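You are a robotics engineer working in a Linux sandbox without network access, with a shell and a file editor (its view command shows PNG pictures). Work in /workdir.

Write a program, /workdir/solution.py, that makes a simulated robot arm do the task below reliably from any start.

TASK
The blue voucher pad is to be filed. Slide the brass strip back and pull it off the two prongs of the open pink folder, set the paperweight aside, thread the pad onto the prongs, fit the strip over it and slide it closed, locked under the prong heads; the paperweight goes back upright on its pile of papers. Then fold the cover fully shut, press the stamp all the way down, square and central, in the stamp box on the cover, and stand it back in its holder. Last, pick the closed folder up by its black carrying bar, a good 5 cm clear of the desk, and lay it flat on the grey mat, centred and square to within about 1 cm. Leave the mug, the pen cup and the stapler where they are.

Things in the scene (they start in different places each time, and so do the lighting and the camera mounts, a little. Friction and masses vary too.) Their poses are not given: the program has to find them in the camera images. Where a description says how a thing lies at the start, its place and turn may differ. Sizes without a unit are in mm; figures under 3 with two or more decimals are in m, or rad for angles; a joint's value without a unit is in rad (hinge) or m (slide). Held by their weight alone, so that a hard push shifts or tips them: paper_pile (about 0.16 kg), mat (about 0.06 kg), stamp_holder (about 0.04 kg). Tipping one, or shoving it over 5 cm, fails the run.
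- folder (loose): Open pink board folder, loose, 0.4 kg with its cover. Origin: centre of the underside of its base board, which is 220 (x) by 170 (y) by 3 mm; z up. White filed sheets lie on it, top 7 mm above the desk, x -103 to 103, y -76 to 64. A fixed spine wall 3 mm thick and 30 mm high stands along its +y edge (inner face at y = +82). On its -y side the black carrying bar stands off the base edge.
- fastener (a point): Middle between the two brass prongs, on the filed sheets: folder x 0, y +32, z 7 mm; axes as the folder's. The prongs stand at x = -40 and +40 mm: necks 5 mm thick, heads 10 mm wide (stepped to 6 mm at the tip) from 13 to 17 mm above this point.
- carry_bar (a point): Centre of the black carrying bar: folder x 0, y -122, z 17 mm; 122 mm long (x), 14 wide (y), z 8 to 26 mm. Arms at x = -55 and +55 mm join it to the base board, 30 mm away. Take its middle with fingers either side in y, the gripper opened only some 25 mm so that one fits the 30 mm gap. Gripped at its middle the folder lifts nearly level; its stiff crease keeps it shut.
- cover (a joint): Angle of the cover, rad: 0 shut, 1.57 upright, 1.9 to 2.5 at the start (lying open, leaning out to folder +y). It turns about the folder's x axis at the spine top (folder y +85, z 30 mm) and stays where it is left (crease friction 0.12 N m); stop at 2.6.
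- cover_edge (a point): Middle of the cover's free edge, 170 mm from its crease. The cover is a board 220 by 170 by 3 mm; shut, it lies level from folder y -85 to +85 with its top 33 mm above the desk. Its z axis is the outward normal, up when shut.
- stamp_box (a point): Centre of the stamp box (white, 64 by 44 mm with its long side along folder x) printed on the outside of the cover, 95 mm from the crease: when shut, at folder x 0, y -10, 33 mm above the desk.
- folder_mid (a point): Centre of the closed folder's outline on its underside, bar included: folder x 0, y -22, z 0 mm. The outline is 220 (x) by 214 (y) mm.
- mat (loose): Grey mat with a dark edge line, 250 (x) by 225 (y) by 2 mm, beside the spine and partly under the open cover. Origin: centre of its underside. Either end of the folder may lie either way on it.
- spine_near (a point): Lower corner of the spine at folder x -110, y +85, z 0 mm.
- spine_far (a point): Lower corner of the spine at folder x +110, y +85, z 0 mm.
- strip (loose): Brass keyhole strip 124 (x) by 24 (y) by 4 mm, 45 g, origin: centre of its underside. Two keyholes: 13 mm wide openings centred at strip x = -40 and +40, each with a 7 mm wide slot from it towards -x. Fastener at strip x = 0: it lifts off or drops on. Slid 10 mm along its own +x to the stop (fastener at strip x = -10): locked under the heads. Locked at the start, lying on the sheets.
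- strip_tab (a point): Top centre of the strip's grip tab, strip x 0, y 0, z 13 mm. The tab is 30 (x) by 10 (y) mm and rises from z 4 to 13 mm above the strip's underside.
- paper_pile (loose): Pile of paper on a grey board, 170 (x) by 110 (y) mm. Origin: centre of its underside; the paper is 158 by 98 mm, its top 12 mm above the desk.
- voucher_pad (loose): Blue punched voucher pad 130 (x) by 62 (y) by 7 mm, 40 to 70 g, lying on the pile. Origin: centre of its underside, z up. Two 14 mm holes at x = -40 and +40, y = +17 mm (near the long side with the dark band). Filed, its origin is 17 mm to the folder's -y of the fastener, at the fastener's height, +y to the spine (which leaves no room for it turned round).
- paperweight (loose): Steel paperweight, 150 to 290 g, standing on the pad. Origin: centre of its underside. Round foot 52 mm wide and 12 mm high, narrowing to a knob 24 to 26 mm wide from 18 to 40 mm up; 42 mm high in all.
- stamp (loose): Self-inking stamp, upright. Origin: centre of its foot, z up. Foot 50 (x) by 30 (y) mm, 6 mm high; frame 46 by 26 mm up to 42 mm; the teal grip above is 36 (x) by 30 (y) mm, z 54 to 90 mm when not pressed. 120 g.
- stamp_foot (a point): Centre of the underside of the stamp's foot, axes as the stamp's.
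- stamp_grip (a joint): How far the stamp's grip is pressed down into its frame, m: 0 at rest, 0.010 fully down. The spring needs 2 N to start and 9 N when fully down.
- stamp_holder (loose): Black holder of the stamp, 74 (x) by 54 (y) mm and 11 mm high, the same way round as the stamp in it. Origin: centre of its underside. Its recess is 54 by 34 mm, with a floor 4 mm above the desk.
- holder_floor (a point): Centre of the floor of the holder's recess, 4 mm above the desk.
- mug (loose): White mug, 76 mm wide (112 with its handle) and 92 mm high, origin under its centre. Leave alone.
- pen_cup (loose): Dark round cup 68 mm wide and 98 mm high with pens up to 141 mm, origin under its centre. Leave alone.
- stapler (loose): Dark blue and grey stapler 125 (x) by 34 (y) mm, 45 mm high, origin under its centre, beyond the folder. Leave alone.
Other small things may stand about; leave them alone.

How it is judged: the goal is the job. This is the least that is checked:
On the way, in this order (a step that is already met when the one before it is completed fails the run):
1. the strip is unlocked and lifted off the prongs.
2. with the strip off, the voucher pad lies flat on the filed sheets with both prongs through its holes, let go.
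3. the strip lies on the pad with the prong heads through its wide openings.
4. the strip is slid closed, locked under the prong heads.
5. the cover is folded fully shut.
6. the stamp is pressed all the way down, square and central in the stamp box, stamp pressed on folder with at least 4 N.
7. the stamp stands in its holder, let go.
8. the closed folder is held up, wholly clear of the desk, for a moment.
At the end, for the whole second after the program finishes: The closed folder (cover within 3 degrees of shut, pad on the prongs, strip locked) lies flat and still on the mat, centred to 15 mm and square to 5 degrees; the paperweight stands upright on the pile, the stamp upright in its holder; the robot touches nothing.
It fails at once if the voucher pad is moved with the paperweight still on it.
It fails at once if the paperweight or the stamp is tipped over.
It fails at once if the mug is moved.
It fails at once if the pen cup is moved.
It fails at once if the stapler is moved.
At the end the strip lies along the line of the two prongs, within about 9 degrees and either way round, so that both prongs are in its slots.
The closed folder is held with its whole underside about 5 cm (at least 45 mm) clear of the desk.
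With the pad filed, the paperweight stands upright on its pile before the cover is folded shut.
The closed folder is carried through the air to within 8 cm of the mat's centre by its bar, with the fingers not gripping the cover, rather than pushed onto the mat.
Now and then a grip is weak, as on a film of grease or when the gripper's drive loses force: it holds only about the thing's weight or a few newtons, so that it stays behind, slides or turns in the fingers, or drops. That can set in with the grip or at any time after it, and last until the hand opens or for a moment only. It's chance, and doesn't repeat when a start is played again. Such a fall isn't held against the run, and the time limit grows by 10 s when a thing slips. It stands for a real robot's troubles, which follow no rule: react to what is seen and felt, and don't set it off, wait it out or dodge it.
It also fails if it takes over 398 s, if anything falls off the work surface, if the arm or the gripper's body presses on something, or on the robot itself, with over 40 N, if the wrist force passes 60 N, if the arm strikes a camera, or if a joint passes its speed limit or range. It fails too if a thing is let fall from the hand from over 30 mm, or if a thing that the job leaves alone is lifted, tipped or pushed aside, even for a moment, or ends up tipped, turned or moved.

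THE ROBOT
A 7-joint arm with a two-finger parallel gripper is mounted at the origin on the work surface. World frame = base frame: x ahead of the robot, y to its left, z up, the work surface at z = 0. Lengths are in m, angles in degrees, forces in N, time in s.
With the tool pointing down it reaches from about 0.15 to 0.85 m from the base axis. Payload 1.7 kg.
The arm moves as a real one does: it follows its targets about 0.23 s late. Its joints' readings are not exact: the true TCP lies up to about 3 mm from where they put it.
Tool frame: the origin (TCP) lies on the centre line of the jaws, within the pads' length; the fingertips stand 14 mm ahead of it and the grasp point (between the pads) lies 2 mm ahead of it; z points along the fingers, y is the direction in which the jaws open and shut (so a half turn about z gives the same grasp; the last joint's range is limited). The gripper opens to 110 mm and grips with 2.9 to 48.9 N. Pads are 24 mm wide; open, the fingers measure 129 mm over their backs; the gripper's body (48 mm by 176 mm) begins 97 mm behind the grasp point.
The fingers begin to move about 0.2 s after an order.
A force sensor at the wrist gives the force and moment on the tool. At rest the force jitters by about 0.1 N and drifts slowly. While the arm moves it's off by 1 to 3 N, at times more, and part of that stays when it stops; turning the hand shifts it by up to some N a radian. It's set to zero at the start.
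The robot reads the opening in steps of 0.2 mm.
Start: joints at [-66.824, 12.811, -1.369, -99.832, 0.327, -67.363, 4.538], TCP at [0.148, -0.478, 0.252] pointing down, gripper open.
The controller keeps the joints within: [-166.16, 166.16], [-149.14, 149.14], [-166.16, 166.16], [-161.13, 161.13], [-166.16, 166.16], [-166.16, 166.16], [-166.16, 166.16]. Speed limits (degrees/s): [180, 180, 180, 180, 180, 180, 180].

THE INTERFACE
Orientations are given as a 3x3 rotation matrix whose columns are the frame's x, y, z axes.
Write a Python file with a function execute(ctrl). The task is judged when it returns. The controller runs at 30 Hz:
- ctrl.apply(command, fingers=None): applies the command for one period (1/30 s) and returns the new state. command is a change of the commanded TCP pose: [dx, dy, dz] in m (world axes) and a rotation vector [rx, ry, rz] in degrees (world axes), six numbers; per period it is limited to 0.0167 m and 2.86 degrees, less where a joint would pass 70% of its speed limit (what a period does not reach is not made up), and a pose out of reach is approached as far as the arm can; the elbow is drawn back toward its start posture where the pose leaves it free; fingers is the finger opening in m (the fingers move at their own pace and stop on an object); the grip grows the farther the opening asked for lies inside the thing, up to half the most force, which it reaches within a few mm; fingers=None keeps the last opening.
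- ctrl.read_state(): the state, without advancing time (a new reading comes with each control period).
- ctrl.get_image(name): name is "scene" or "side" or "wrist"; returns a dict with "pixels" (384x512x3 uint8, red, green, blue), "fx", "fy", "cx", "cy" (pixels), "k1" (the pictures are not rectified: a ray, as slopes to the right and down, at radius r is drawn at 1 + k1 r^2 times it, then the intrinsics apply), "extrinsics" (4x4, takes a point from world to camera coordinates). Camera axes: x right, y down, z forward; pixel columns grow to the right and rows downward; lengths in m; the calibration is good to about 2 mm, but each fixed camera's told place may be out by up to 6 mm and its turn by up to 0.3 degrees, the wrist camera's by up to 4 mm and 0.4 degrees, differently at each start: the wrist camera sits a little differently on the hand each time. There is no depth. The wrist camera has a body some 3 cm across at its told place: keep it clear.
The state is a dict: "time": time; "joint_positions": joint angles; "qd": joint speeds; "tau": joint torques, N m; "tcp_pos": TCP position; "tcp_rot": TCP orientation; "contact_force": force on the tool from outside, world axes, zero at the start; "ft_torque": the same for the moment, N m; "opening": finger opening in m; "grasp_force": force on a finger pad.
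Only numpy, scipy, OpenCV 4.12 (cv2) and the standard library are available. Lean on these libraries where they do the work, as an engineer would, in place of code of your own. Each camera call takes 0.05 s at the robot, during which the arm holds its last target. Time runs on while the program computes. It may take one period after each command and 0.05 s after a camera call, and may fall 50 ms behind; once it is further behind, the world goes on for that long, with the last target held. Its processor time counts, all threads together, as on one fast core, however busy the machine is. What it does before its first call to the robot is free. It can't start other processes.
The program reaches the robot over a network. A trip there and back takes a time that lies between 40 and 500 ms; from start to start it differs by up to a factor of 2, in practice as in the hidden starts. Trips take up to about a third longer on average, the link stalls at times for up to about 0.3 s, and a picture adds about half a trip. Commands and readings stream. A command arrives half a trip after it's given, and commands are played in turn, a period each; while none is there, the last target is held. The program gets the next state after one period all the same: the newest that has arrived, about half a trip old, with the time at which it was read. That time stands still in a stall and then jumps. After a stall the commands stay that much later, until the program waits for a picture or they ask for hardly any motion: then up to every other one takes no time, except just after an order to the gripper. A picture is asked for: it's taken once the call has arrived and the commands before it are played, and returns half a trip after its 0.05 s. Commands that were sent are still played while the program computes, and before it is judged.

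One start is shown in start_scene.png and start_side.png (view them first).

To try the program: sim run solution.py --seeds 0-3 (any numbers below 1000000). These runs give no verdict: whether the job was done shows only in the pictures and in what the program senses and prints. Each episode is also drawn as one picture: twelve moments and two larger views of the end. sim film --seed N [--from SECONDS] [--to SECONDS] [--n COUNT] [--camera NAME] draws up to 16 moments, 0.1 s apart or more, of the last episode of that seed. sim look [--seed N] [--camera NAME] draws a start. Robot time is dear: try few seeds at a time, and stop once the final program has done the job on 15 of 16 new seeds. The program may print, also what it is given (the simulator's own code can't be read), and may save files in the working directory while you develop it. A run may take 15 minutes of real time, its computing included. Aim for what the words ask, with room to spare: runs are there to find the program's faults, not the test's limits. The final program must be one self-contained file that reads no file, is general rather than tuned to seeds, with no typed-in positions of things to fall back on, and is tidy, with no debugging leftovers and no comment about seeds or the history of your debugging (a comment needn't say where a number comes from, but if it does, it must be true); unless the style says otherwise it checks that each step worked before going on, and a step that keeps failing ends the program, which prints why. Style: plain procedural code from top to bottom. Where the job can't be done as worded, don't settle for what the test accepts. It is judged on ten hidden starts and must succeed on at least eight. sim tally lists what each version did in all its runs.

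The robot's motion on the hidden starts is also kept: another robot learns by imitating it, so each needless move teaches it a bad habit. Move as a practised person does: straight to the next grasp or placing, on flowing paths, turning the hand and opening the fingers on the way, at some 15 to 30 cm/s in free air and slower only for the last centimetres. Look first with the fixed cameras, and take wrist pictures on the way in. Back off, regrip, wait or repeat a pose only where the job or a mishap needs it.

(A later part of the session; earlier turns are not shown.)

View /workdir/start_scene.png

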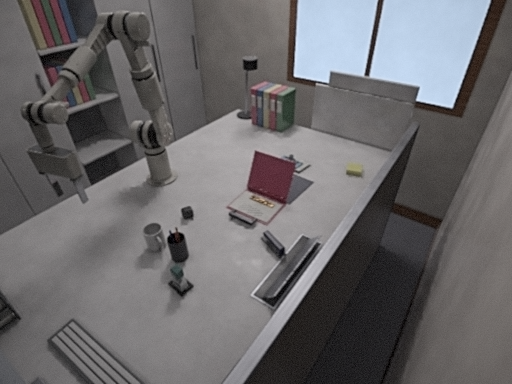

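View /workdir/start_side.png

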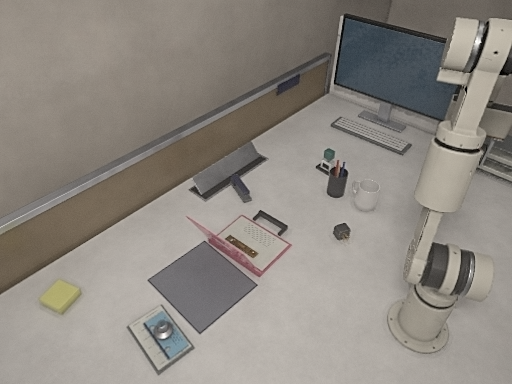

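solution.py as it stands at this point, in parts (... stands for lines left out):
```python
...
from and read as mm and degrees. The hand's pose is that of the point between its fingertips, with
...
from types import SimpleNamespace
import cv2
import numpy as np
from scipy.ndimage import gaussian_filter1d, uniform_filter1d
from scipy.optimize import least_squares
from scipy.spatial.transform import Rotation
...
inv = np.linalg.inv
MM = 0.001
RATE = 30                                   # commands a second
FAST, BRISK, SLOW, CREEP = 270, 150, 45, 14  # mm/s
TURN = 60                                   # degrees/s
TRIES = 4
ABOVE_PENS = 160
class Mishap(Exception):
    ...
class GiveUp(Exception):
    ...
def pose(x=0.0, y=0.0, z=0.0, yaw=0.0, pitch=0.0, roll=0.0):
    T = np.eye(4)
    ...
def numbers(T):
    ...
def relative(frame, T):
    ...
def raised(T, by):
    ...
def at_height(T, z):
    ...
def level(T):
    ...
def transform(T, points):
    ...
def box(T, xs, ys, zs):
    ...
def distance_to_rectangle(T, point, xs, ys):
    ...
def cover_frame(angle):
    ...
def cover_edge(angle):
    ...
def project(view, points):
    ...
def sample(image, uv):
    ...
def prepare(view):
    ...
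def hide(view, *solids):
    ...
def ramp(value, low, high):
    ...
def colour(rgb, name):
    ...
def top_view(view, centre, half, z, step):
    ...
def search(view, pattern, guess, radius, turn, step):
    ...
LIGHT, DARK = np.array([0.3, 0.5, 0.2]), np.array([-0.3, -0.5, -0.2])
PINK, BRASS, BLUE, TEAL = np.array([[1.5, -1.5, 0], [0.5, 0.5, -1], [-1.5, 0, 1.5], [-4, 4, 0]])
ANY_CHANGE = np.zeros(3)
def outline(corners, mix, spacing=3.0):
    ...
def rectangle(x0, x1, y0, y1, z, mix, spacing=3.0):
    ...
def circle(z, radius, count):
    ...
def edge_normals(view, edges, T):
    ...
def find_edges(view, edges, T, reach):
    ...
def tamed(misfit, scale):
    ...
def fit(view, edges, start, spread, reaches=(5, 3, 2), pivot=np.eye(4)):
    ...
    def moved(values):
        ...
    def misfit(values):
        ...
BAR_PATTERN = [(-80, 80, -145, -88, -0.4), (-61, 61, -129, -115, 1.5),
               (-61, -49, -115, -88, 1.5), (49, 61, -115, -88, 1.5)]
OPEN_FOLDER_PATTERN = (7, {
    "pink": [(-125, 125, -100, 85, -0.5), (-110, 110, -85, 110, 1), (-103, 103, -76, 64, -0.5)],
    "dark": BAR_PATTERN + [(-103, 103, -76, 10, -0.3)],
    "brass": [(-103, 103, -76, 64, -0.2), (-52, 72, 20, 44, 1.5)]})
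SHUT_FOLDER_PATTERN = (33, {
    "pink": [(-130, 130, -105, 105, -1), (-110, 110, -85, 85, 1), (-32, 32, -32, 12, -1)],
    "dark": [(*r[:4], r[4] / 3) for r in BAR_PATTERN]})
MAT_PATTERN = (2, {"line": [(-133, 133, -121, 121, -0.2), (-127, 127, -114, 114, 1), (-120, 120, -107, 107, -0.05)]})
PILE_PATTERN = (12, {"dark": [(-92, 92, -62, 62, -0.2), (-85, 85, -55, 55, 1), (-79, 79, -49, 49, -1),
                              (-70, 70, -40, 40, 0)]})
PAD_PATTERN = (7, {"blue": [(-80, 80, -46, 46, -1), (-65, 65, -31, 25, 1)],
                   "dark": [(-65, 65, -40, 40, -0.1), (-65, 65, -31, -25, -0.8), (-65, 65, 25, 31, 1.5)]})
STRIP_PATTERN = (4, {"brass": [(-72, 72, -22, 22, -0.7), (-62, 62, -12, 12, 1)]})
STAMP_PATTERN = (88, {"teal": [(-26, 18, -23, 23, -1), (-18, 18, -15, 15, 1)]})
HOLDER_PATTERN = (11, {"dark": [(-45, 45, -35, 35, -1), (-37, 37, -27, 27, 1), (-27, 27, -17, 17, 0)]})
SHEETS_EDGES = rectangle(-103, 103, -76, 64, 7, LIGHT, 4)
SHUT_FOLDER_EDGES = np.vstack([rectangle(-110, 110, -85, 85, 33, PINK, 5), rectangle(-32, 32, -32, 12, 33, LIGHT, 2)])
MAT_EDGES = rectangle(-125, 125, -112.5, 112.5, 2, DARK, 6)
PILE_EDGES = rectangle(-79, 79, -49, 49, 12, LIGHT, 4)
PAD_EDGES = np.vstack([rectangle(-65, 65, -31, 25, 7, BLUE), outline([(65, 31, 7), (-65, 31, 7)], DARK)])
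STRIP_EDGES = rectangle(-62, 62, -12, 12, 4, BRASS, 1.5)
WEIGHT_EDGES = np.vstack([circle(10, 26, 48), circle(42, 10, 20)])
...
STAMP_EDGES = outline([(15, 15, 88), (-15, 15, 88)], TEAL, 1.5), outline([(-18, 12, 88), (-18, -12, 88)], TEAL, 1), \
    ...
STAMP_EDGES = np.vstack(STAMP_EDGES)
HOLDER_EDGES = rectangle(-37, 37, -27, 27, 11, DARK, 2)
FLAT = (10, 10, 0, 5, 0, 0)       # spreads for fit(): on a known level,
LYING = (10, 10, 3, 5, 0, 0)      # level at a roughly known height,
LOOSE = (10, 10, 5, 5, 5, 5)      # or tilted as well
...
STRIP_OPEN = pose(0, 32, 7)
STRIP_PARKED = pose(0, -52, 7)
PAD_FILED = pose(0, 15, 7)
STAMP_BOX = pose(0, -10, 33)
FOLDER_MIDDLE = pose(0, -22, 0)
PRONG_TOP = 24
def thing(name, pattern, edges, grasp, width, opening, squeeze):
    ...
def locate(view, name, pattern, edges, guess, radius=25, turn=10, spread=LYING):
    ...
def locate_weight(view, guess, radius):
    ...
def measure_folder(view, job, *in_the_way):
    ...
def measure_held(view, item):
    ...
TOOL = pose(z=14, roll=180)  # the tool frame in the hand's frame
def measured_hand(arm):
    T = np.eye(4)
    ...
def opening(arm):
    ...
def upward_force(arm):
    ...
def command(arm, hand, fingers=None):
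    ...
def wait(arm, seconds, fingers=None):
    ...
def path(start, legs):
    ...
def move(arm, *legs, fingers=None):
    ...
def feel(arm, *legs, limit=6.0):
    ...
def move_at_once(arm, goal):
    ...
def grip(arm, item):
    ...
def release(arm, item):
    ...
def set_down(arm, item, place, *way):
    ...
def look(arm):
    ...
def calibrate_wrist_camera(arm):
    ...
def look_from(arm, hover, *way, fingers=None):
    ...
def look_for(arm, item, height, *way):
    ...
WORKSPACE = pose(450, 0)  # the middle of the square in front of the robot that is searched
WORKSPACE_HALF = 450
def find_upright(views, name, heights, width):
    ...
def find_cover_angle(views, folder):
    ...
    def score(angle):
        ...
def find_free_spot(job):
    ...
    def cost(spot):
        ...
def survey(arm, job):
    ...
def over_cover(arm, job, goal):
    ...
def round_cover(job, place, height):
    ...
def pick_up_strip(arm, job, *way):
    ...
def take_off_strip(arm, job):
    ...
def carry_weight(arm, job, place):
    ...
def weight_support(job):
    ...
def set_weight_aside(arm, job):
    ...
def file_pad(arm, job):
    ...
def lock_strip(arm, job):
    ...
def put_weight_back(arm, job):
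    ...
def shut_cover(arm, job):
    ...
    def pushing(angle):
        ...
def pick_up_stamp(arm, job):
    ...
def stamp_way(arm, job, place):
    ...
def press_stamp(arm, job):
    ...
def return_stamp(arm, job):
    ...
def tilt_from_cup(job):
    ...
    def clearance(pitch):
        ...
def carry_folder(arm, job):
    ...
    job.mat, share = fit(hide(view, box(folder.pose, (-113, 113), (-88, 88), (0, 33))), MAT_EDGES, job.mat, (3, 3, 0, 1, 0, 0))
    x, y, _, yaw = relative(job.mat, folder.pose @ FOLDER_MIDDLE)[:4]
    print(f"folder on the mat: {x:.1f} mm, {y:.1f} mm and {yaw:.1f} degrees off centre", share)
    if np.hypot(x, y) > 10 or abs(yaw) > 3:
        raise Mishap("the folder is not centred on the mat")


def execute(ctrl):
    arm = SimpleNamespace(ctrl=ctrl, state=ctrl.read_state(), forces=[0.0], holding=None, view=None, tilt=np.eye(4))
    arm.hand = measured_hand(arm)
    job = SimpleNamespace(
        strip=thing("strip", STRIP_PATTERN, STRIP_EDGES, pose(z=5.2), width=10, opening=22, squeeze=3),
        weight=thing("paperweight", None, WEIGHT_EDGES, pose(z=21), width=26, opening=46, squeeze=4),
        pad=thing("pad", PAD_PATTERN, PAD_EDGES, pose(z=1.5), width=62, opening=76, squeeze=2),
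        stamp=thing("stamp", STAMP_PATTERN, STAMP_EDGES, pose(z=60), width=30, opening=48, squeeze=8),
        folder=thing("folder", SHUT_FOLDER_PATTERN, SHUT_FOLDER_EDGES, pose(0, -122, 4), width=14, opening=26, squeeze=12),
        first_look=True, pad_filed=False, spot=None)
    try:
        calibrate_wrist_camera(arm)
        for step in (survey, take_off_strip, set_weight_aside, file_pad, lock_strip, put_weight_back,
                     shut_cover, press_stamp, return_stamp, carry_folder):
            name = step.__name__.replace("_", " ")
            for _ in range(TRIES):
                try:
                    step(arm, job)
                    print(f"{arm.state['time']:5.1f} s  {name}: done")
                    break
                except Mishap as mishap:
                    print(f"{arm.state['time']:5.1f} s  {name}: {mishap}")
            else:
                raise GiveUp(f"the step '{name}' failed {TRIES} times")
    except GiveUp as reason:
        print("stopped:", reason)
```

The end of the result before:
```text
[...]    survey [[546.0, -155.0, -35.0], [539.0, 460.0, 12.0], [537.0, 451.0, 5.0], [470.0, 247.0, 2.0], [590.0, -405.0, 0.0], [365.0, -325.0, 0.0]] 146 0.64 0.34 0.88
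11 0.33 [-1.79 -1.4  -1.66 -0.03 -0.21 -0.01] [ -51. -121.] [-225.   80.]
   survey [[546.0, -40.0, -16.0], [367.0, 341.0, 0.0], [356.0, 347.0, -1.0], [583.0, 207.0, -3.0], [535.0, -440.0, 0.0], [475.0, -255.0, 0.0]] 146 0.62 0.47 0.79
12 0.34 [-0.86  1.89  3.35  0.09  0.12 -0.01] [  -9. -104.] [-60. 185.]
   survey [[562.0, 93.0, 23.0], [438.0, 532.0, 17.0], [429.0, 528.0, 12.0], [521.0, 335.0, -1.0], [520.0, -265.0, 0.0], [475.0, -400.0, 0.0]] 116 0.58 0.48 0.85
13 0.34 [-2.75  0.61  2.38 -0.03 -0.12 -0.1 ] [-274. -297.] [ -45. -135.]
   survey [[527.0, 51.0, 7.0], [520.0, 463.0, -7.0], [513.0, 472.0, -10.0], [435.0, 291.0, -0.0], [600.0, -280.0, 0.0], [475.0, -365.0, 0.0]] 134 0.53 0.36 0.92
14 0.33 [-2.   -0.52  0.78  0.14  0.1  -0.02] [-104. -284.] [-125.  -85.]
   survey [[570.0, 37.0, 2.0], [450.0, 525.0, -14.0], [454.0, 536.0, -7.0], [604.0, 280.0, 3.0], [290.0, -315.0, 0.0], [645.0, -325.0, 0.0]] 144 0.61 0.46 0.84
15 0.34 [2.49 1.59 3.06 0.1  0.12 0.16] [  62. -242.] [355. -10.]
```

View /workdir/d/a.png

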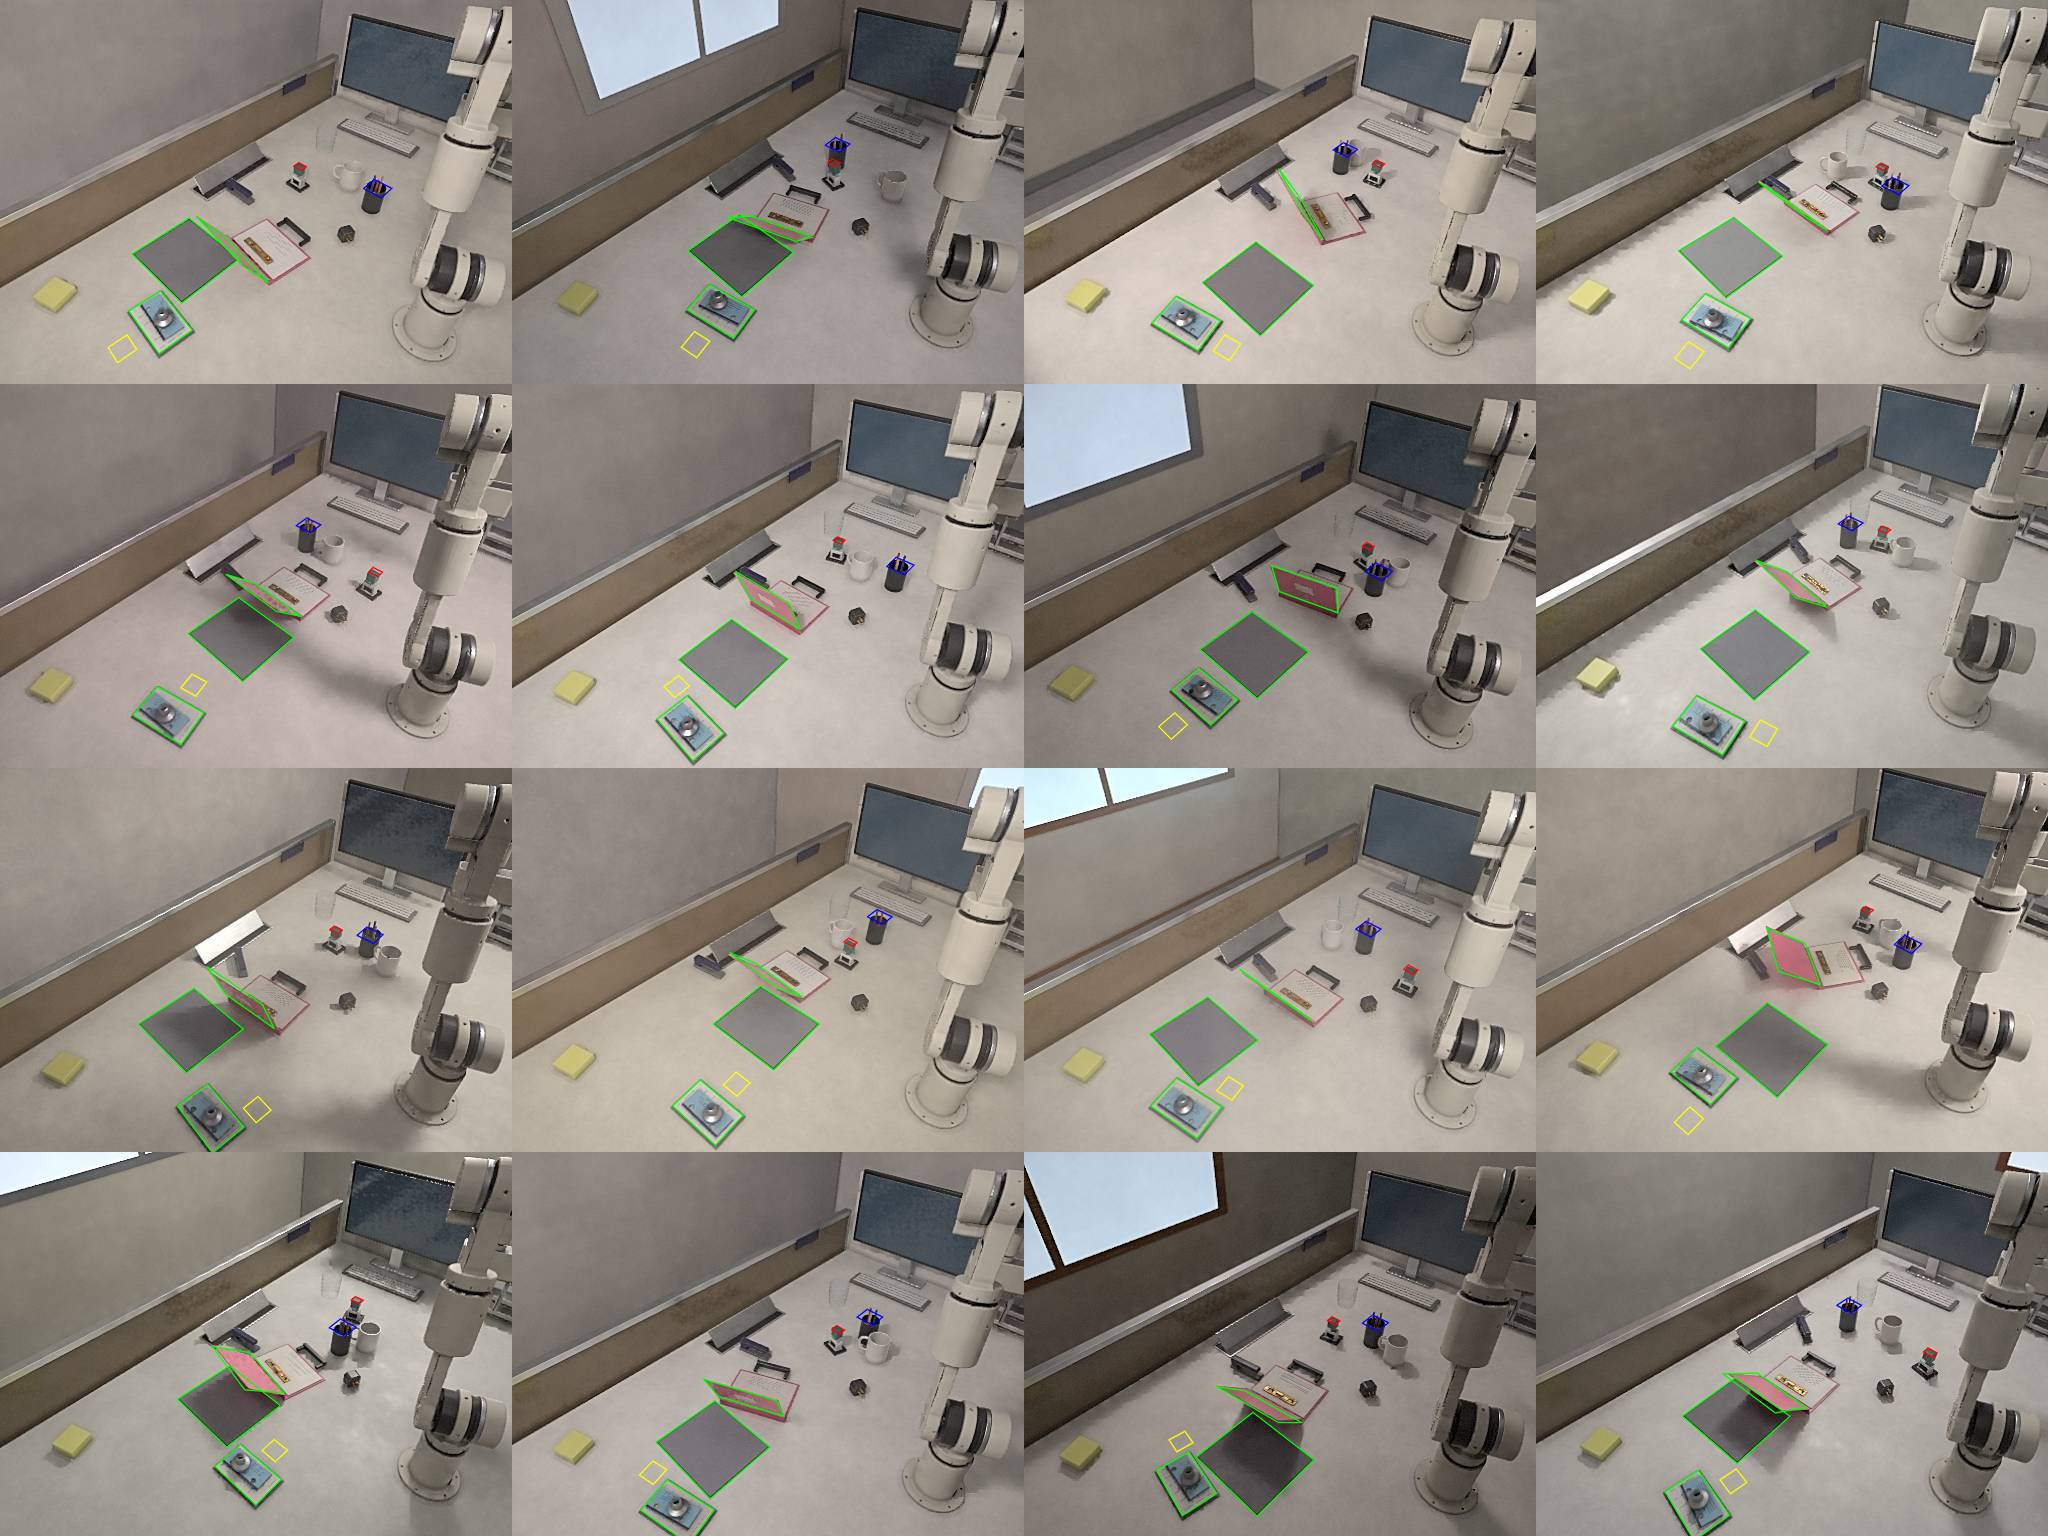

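```bash
cd /workdir; cat > mkdev.py <<'E'
import sys
extra=open(sys.argv[1]).read() if len(sys.argv)>1 else ''
open('dev.py','w').write(open('solution.py').read()+'''

np.set_printoptions(suppress=True,linewidth=200)
_execute=execute
class Rec:
    def __init__(s,c): s.c=c;s.log=[];s.pics=[]
    def apply(s,cmd,fingers=None):
        cmd,fingers=s.hook(cmd,fingers)
        st=s.c.apply(cmd,fingers); s.log.append((np.array(cmd),fingers,st)); return st
    def hook(s,cmd,fingers): return cmd,fingers
    def read_state(s): return s.c.read_state()
    def get_image(s,n):
        im=s.c.get_image(n); s.pics.append((n,im,s.c.read_state(),len(s.log))); return im
'''+extra+'''
def execute(ctrl):
    import pickle,traceback
    r=Rec(ctrl)
    try: _execute(r)
    except Exception: print(traceback.format_exc())
    finally:
        k=int(abs(r.pics[1][1]['extrinsics'][0][3])*1e6); print('KEY',k)
        pickle.dump((r.log,r.pics),open(f'/workdir/d/run_{k}.pkl','wb'))
''')
E
cat > mont.py <<'E'
import sys,pickle,cv2,numpy as np
log,pics=pickle.load(open(f'd/run_{sys.argv[1]}.pkl','rb'))
ims=[]
for i,(n,im,s,k) in enumerate(pics):
    if i<3 or (len(sys.argv)>2 and i<int(sys.argv[2])): continue
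    o=im['pixels'][...,::-1].copy();cv2.putText(o,f"{i} t={s['time']:.1f}",(5,375),0,.6,(0,255,255));ims.append(o)
ims=ims[:20]
while len(ims)%4: ims.append(ims[0]*0)
cv2.imwrite('d/a.png',np.vstack([np.hstack(ims[r:r+4]) for r in range(0,len(ims),4)]))
E
python3 mkdev.py; time sim run dev.py --seeds 0; python3 mont.py 497042
```

View /workdir/d/a.png

```text
seed 0: ran (43.35 s, 0.86 s of it while the program computed)
  peaks (forces smoothed over 0.04 s; joint_speed as a share of its limit): {'wrist_N': 20.82, 'joint_speed': 0.23}
  printed:
       survey [[479.0, 88.0, -9.0], [521.0, 460.0, -6.0], [519.0, 469.0, -6.0], [648.0, 278.0, -1.0], [615.0, -235.0, 0.0], [345.0, -315.0, 0.0]] 122 0.5 0.44 0.92
      0.0 s  survey: done
       folder [491.4   73.07   0.67  -8.47   0.     0.  ] strip [ 9.87 31.73  6.98  0.3   0.    0.  ]
       grip strip 9.8 24.5
       held strip [-0.26  0.18  0.    0.01  0.    0.  ] 0.79 1.02 -1.07
     11.8 s  take off strip: done
     14.8 s  set weight aside: the paperweight is not to be seen where expected
       pile [527.14 465.64  -0.14  -5.41   0.     0.  ] weight [-15.8   1.8   7.    0.    0.    0. ] spot [-135.  -50.    0.    0.    0.    0.]
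       grip paperweight 24.6 24.1
     20.1 s  set weight aside: done
       pad [529.77 456.68  11.86  -7.3    0.     0.  ] [529.84 457.    11.2   -7.27   0.97   3.37]
       grip pad 61.8 24.4
       held pad [ 1.11 -0.53 -0.   -0.16  0.    0.  ] 0.6 -3.61 1.11
       folder [491.12  73.1    0.7   -8.44   0.     0.  ] gap 1.4372147800533939
       filed [-0.77  0.46 -1.52  0.39  1.54 -0.3 ]
     31.7 s  file pad: done
       folder [490.65  72.73   0.54  -8.42   0.     0.  ] strip [ -0.07 -51.3    7.34  -0.3    0.     0.  ]
       grip strip 9.8 24.5
       held strip [ 0.09  0.15  0.   -0.05  0.    0.  ] 0.91 -0.86 -0.22
       gap 0.0
       locked [ 9.68 -0.07 -0.1  -0.07  0.    0.  ]
     39.4 s  lock strip: done
     41.9 s  put weight back: the paperweight is not to be seen where expected
     41.9 s  put weight back: the paperweight is not to be seen where expected
     41.9 s  put weight back: the paperweight is not to be seen where expected
     41.9 s  put weight back: the paperweight is not to be seen where expected
    stopped: the step 'put weight back' failed 4 times
    KEY 497042
seed 0 drawn, picture: /workdir/pics/film_20_0.png
1 run

real	0m27.988s
user	0m0.016s
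sys	0m0.012s
```

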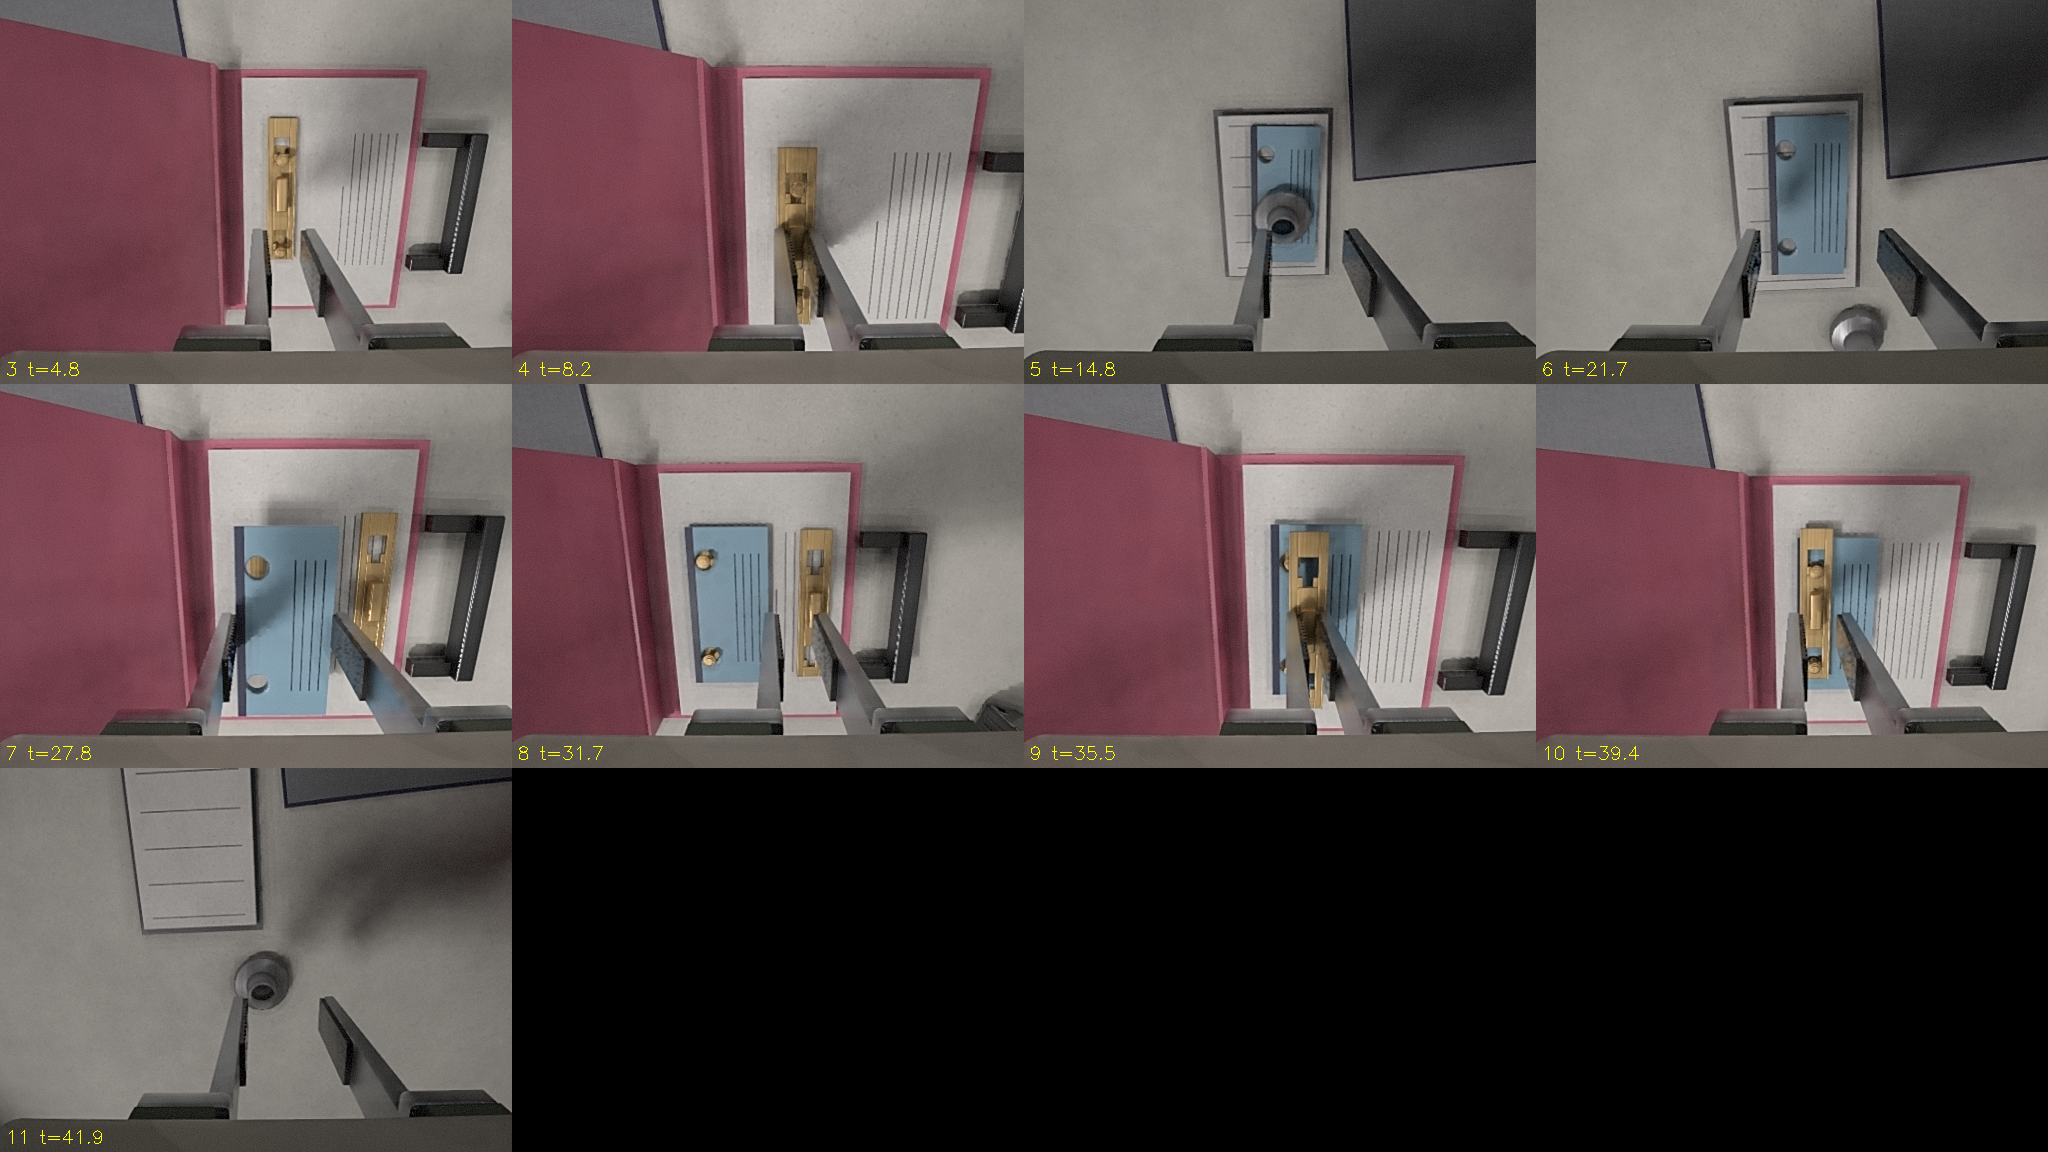

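```bash
cd /workdir; cat > rp.py <<'E'
from solution import *
import pickle
np.set_printoptions(precision=2,suppress=True,linewidth=200)
def load(k):
    log,pics=pickle.load(open(f'd/run_{k}.pkl','rb'))
    cur=[0]
    arm=SimpleNamespace(ctrl=SimpleNamespace(get_image=lambda n:pics[cur[0]][1],read_state=lambda:pics[cur[0]][2]),state=pics[0][2]);arm.hand=measured_hand(arm)
    calibrate_wrist_camera(arm);V={}
    for i in range(3,len(pics)):
        if pics[i][0]=='wrist': cur[0]=i;arm.view=None;V[i]=look(arm)
    return log,V
def zoom(v,edges,T,half=60,k=6,reach=3):
    uv,n=edge_normals(v,edges,T);c=((uv.min(0)+uv.max(0))/2).round().astype(int)-half
    A=np.array([[k,0,(.5-c[0])*k-.5],[0,k,(.5-c[1])*k-.5]],float)
    o=cv2.warpAffine(np.clip(v['rgb'][...,::-1]*170,0,255).astype(np.uint8),A,(2*half*k,)*2,flags=cv2.INTER_CUBIC)
    t,_,f,vis=find_edges(v,edges,T,reach)
    for p,q,ff,vv in zip(uv,t,f,vis):
        if vv: cv2.circle(o,tuple((A@[*p,1]).round().astype(int).tolist()),1,(0,255,0),-1)
        if ff: cv2.circle(o,tuple((A@[*q,1]).round().astype(int).tolist()),1,(0,0,255),-1)
    return o
def save(ims,w=3):
    ims=[cv2.resize(i,(660,660)) if i.shape[0]!=660 else i for i in ims]
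    while len(ims)%w: ims.append(ims[0]*0)
    cv2.imwrite('d/a.png',np.vstack([np.hstack(ims[r:r+w]) for r in range(0,len(ims),w)]))
E
cat > t6.py <<'E'
from rp import *
log,V=load(497042)
pad=pose(529.77,456.68,11.86,-7.3);pile=pose(527.14,465.64,-.14,-5.41)
W=pad@pose(-15.8,1.8,7)
o=[zoom(V[5],WEIGHT_EDGES,W,33,10),zoom(V[11],WEIGHT_EDGES,pile@pose(-135,-50),33,10),zoom(V[6],WEIGHT_EDGES,pile@pose(-135,-50),33,10),zoom(V[6],PAD_EDGES,pad,110,3),zoom(V[7],PAD_EDGES,V[7]['hand']@pose(0,0,-1.5),110,3),zoom(V[8],PAD_EDGES,pose(490.65,72.73,.54,-8.42)@PAD_FILED,110,3)]
save(o)
for i,(c,f,s) in enumerate(log):
    if 25.5<s['time']<30.8 and i%3==0: print(round(s['time'],2),s['tcp_pos']*1e3,s['contact_force'],round(s['opening']*1e3,1),round(s['grasp_force'],1))
E
python3 t6.py
```

View /workdir/d/a.png

```text
25.52 [437.78 408.73  77.8 ] [-4.41 -2.5  -1.43] 61.4 24.4
25.6 [418.12 398.3   78.58] [-4.45 -2.66 -1.19] 61.4 24.4
25.72 [390.7  383.35  79.5 ] [-6.07 -1.19 -0.74] 61.4 24.4
25.82 [369.22 368.92  80.17] [-5.93 -1.73 -0.79] 61.4 24.4
25.91 [353.73 352.59  80.62] [-5.42 -1.17 -0.25] 61.4 24.4
26.01 [341.94 331.03  80.88] [-5.94 -1.81 -0.37] 61.4 24.4
26.12 [333.38 304.63  80.95] [-4.71 -2.3  -0.37] 61.4 24.4
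26.19 [328.8  285.35  80.97] [-5.91 -1.92 -1.43] 61.4 24.4
26.31 [322.53 254.7   80.94] [-4.86 -1.77 -1.01] 61.4 24.4
26.42 [317.01 225.93  80.94] [-4.39 -2.42 -0.57] 61.4 24.4
26.52 [312.02 199.39  80.91] [-5.15 -1.06 -0.87] 61.4 24.4
26.61 [308.41 175.71  80.76] [-5.67 -1.63  0.15] 61.4 24.4
26.71 [308.83 153.3   80.14] [-6.19 -2.38 -0.84] 61.4 24.4
26.81 [317.28 136.82  78.95] [-6.75 -2.71 -0.93] 61.4 24.4
26.92 [336.48 125.58  76.85] [-5.56 -1.56 -0.93] 61.4 24.4
26.92 [336.48 125.58  76.85] [-5.56 -1.56 -0.93] 61.4 24.4
26.92 [336.48 125.58  76.85] [-5.56 -1.56 -0.93] 61.4 24.4
27.21 [406.75 105.06  69.1 ] [-5.54 -2.19 -0.53] 61.4 24.4
27.32 [430.69  99.64  65.62] [-4.09 -1.43 -1.13] 61.4 24.4
27.93 [491.55  88.17  49.74] [-5.4  -2.03 -0.51] 61.4 24.4
28.03 [492.47  88.11  49.54] [-5.12 -1.68 -0.24] 61.4 24.4
28.14 [492.94  88.05  49.39] [-5.1  -1.63 -0.73] 61.4 24.4
28.24 [493.11  87.99  49.17] [-5.28 -1.89 -0.64] 61.4 24.4
28.33 [493.2   88.11  48.72] [-5.2  -1.68 -0.53] 61.4 24.4
28.42 [493.87  88.45  47.9 ] [-5.29 -1.67 -0.06] 61.4 24.4
28.42 [493.87  88.45  47.9 ] [-5.29 -1.67 -0.06] 61.4 24.4
28.42 [493.87  88.45  47.9 ] [-5.29 -1.67 -0.06] 61.4 24.4
28.74 [492.37  88.49  42.22] [-5.14 -1.77 -0.56] 61.4 24.4
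28.83 [492.35  88.53  41.75] [-4.84 -1.68 -0.71] 61.4 24.4
28.94 [492.4   88.54  41.34] [-4.79 -1.62 -0.3 ] 61.4 24.4
29.03 [492.36  88.55  40.52] [-4.99 -1.77 -0.4 ] 61.4 24.4
29.13 [492.31  88.59  39.29] [-4.97 -1.94 -0.34] 61.4 24.4
29.23 [492.27  88.58  38.  ] [-5.29 -2.3  -0.66] 61.4 24.4
29.33 [492.31  88.52  36.25] [-4.99 -1.92 -0.21] 61.4 24.4
29.43 [492.3   88.54  34.23] [-5.08 -1.98 -0.23] 61.4 24.4
29.54 [492.22  88.53  31.58] [-5.23 -1.41 -0.71] 61.4 24.4
29.63 [492.25  88.53  29.34] [-5.19 -1.82 -1.03] 61.4 24.4
29.74 [492.19  88.53  27.01] [-4.67 -1.54 -0.63] 61.4 24.4
29.84 [492.2   88.52  25.43] [-4.97 -1.9  -0.61] 61.4 24.4
29.93 [492.22  88.52  24.96] [-6.93 -1.07  7.8 ] 61.4 24.4
30.03 [492.26  88.52  24.91] [-8.23 -0.97 11.38] 61.4 24.5
30.13 [492.26  88.55  24.83] [-9.15 -0.85 14.5 ] 61.4 24.5
30.15 [492.25  88.55  24.86] [-9.3  -0.93 15.26] 61.4 24.5
30.32 [492.23  88.52  24.75] [-10.91  -0.56  20.58] 61.4 24.5
30.42 [492.25  88.53  24.78] [-10.53  -0.56  20.01] 61.4 24.5
30.53 [492.28  88.49  24.83] [-9.56 -0.87 16.05] 61.4 24.5
30.64 [492.25  88.52  24.89] [-8.26 -1.03 11.48] 61.4 24.5
30.73 [492.46  88.64  24.55] [-5.15 -1.79 -0.04] 70.2 0.0
```

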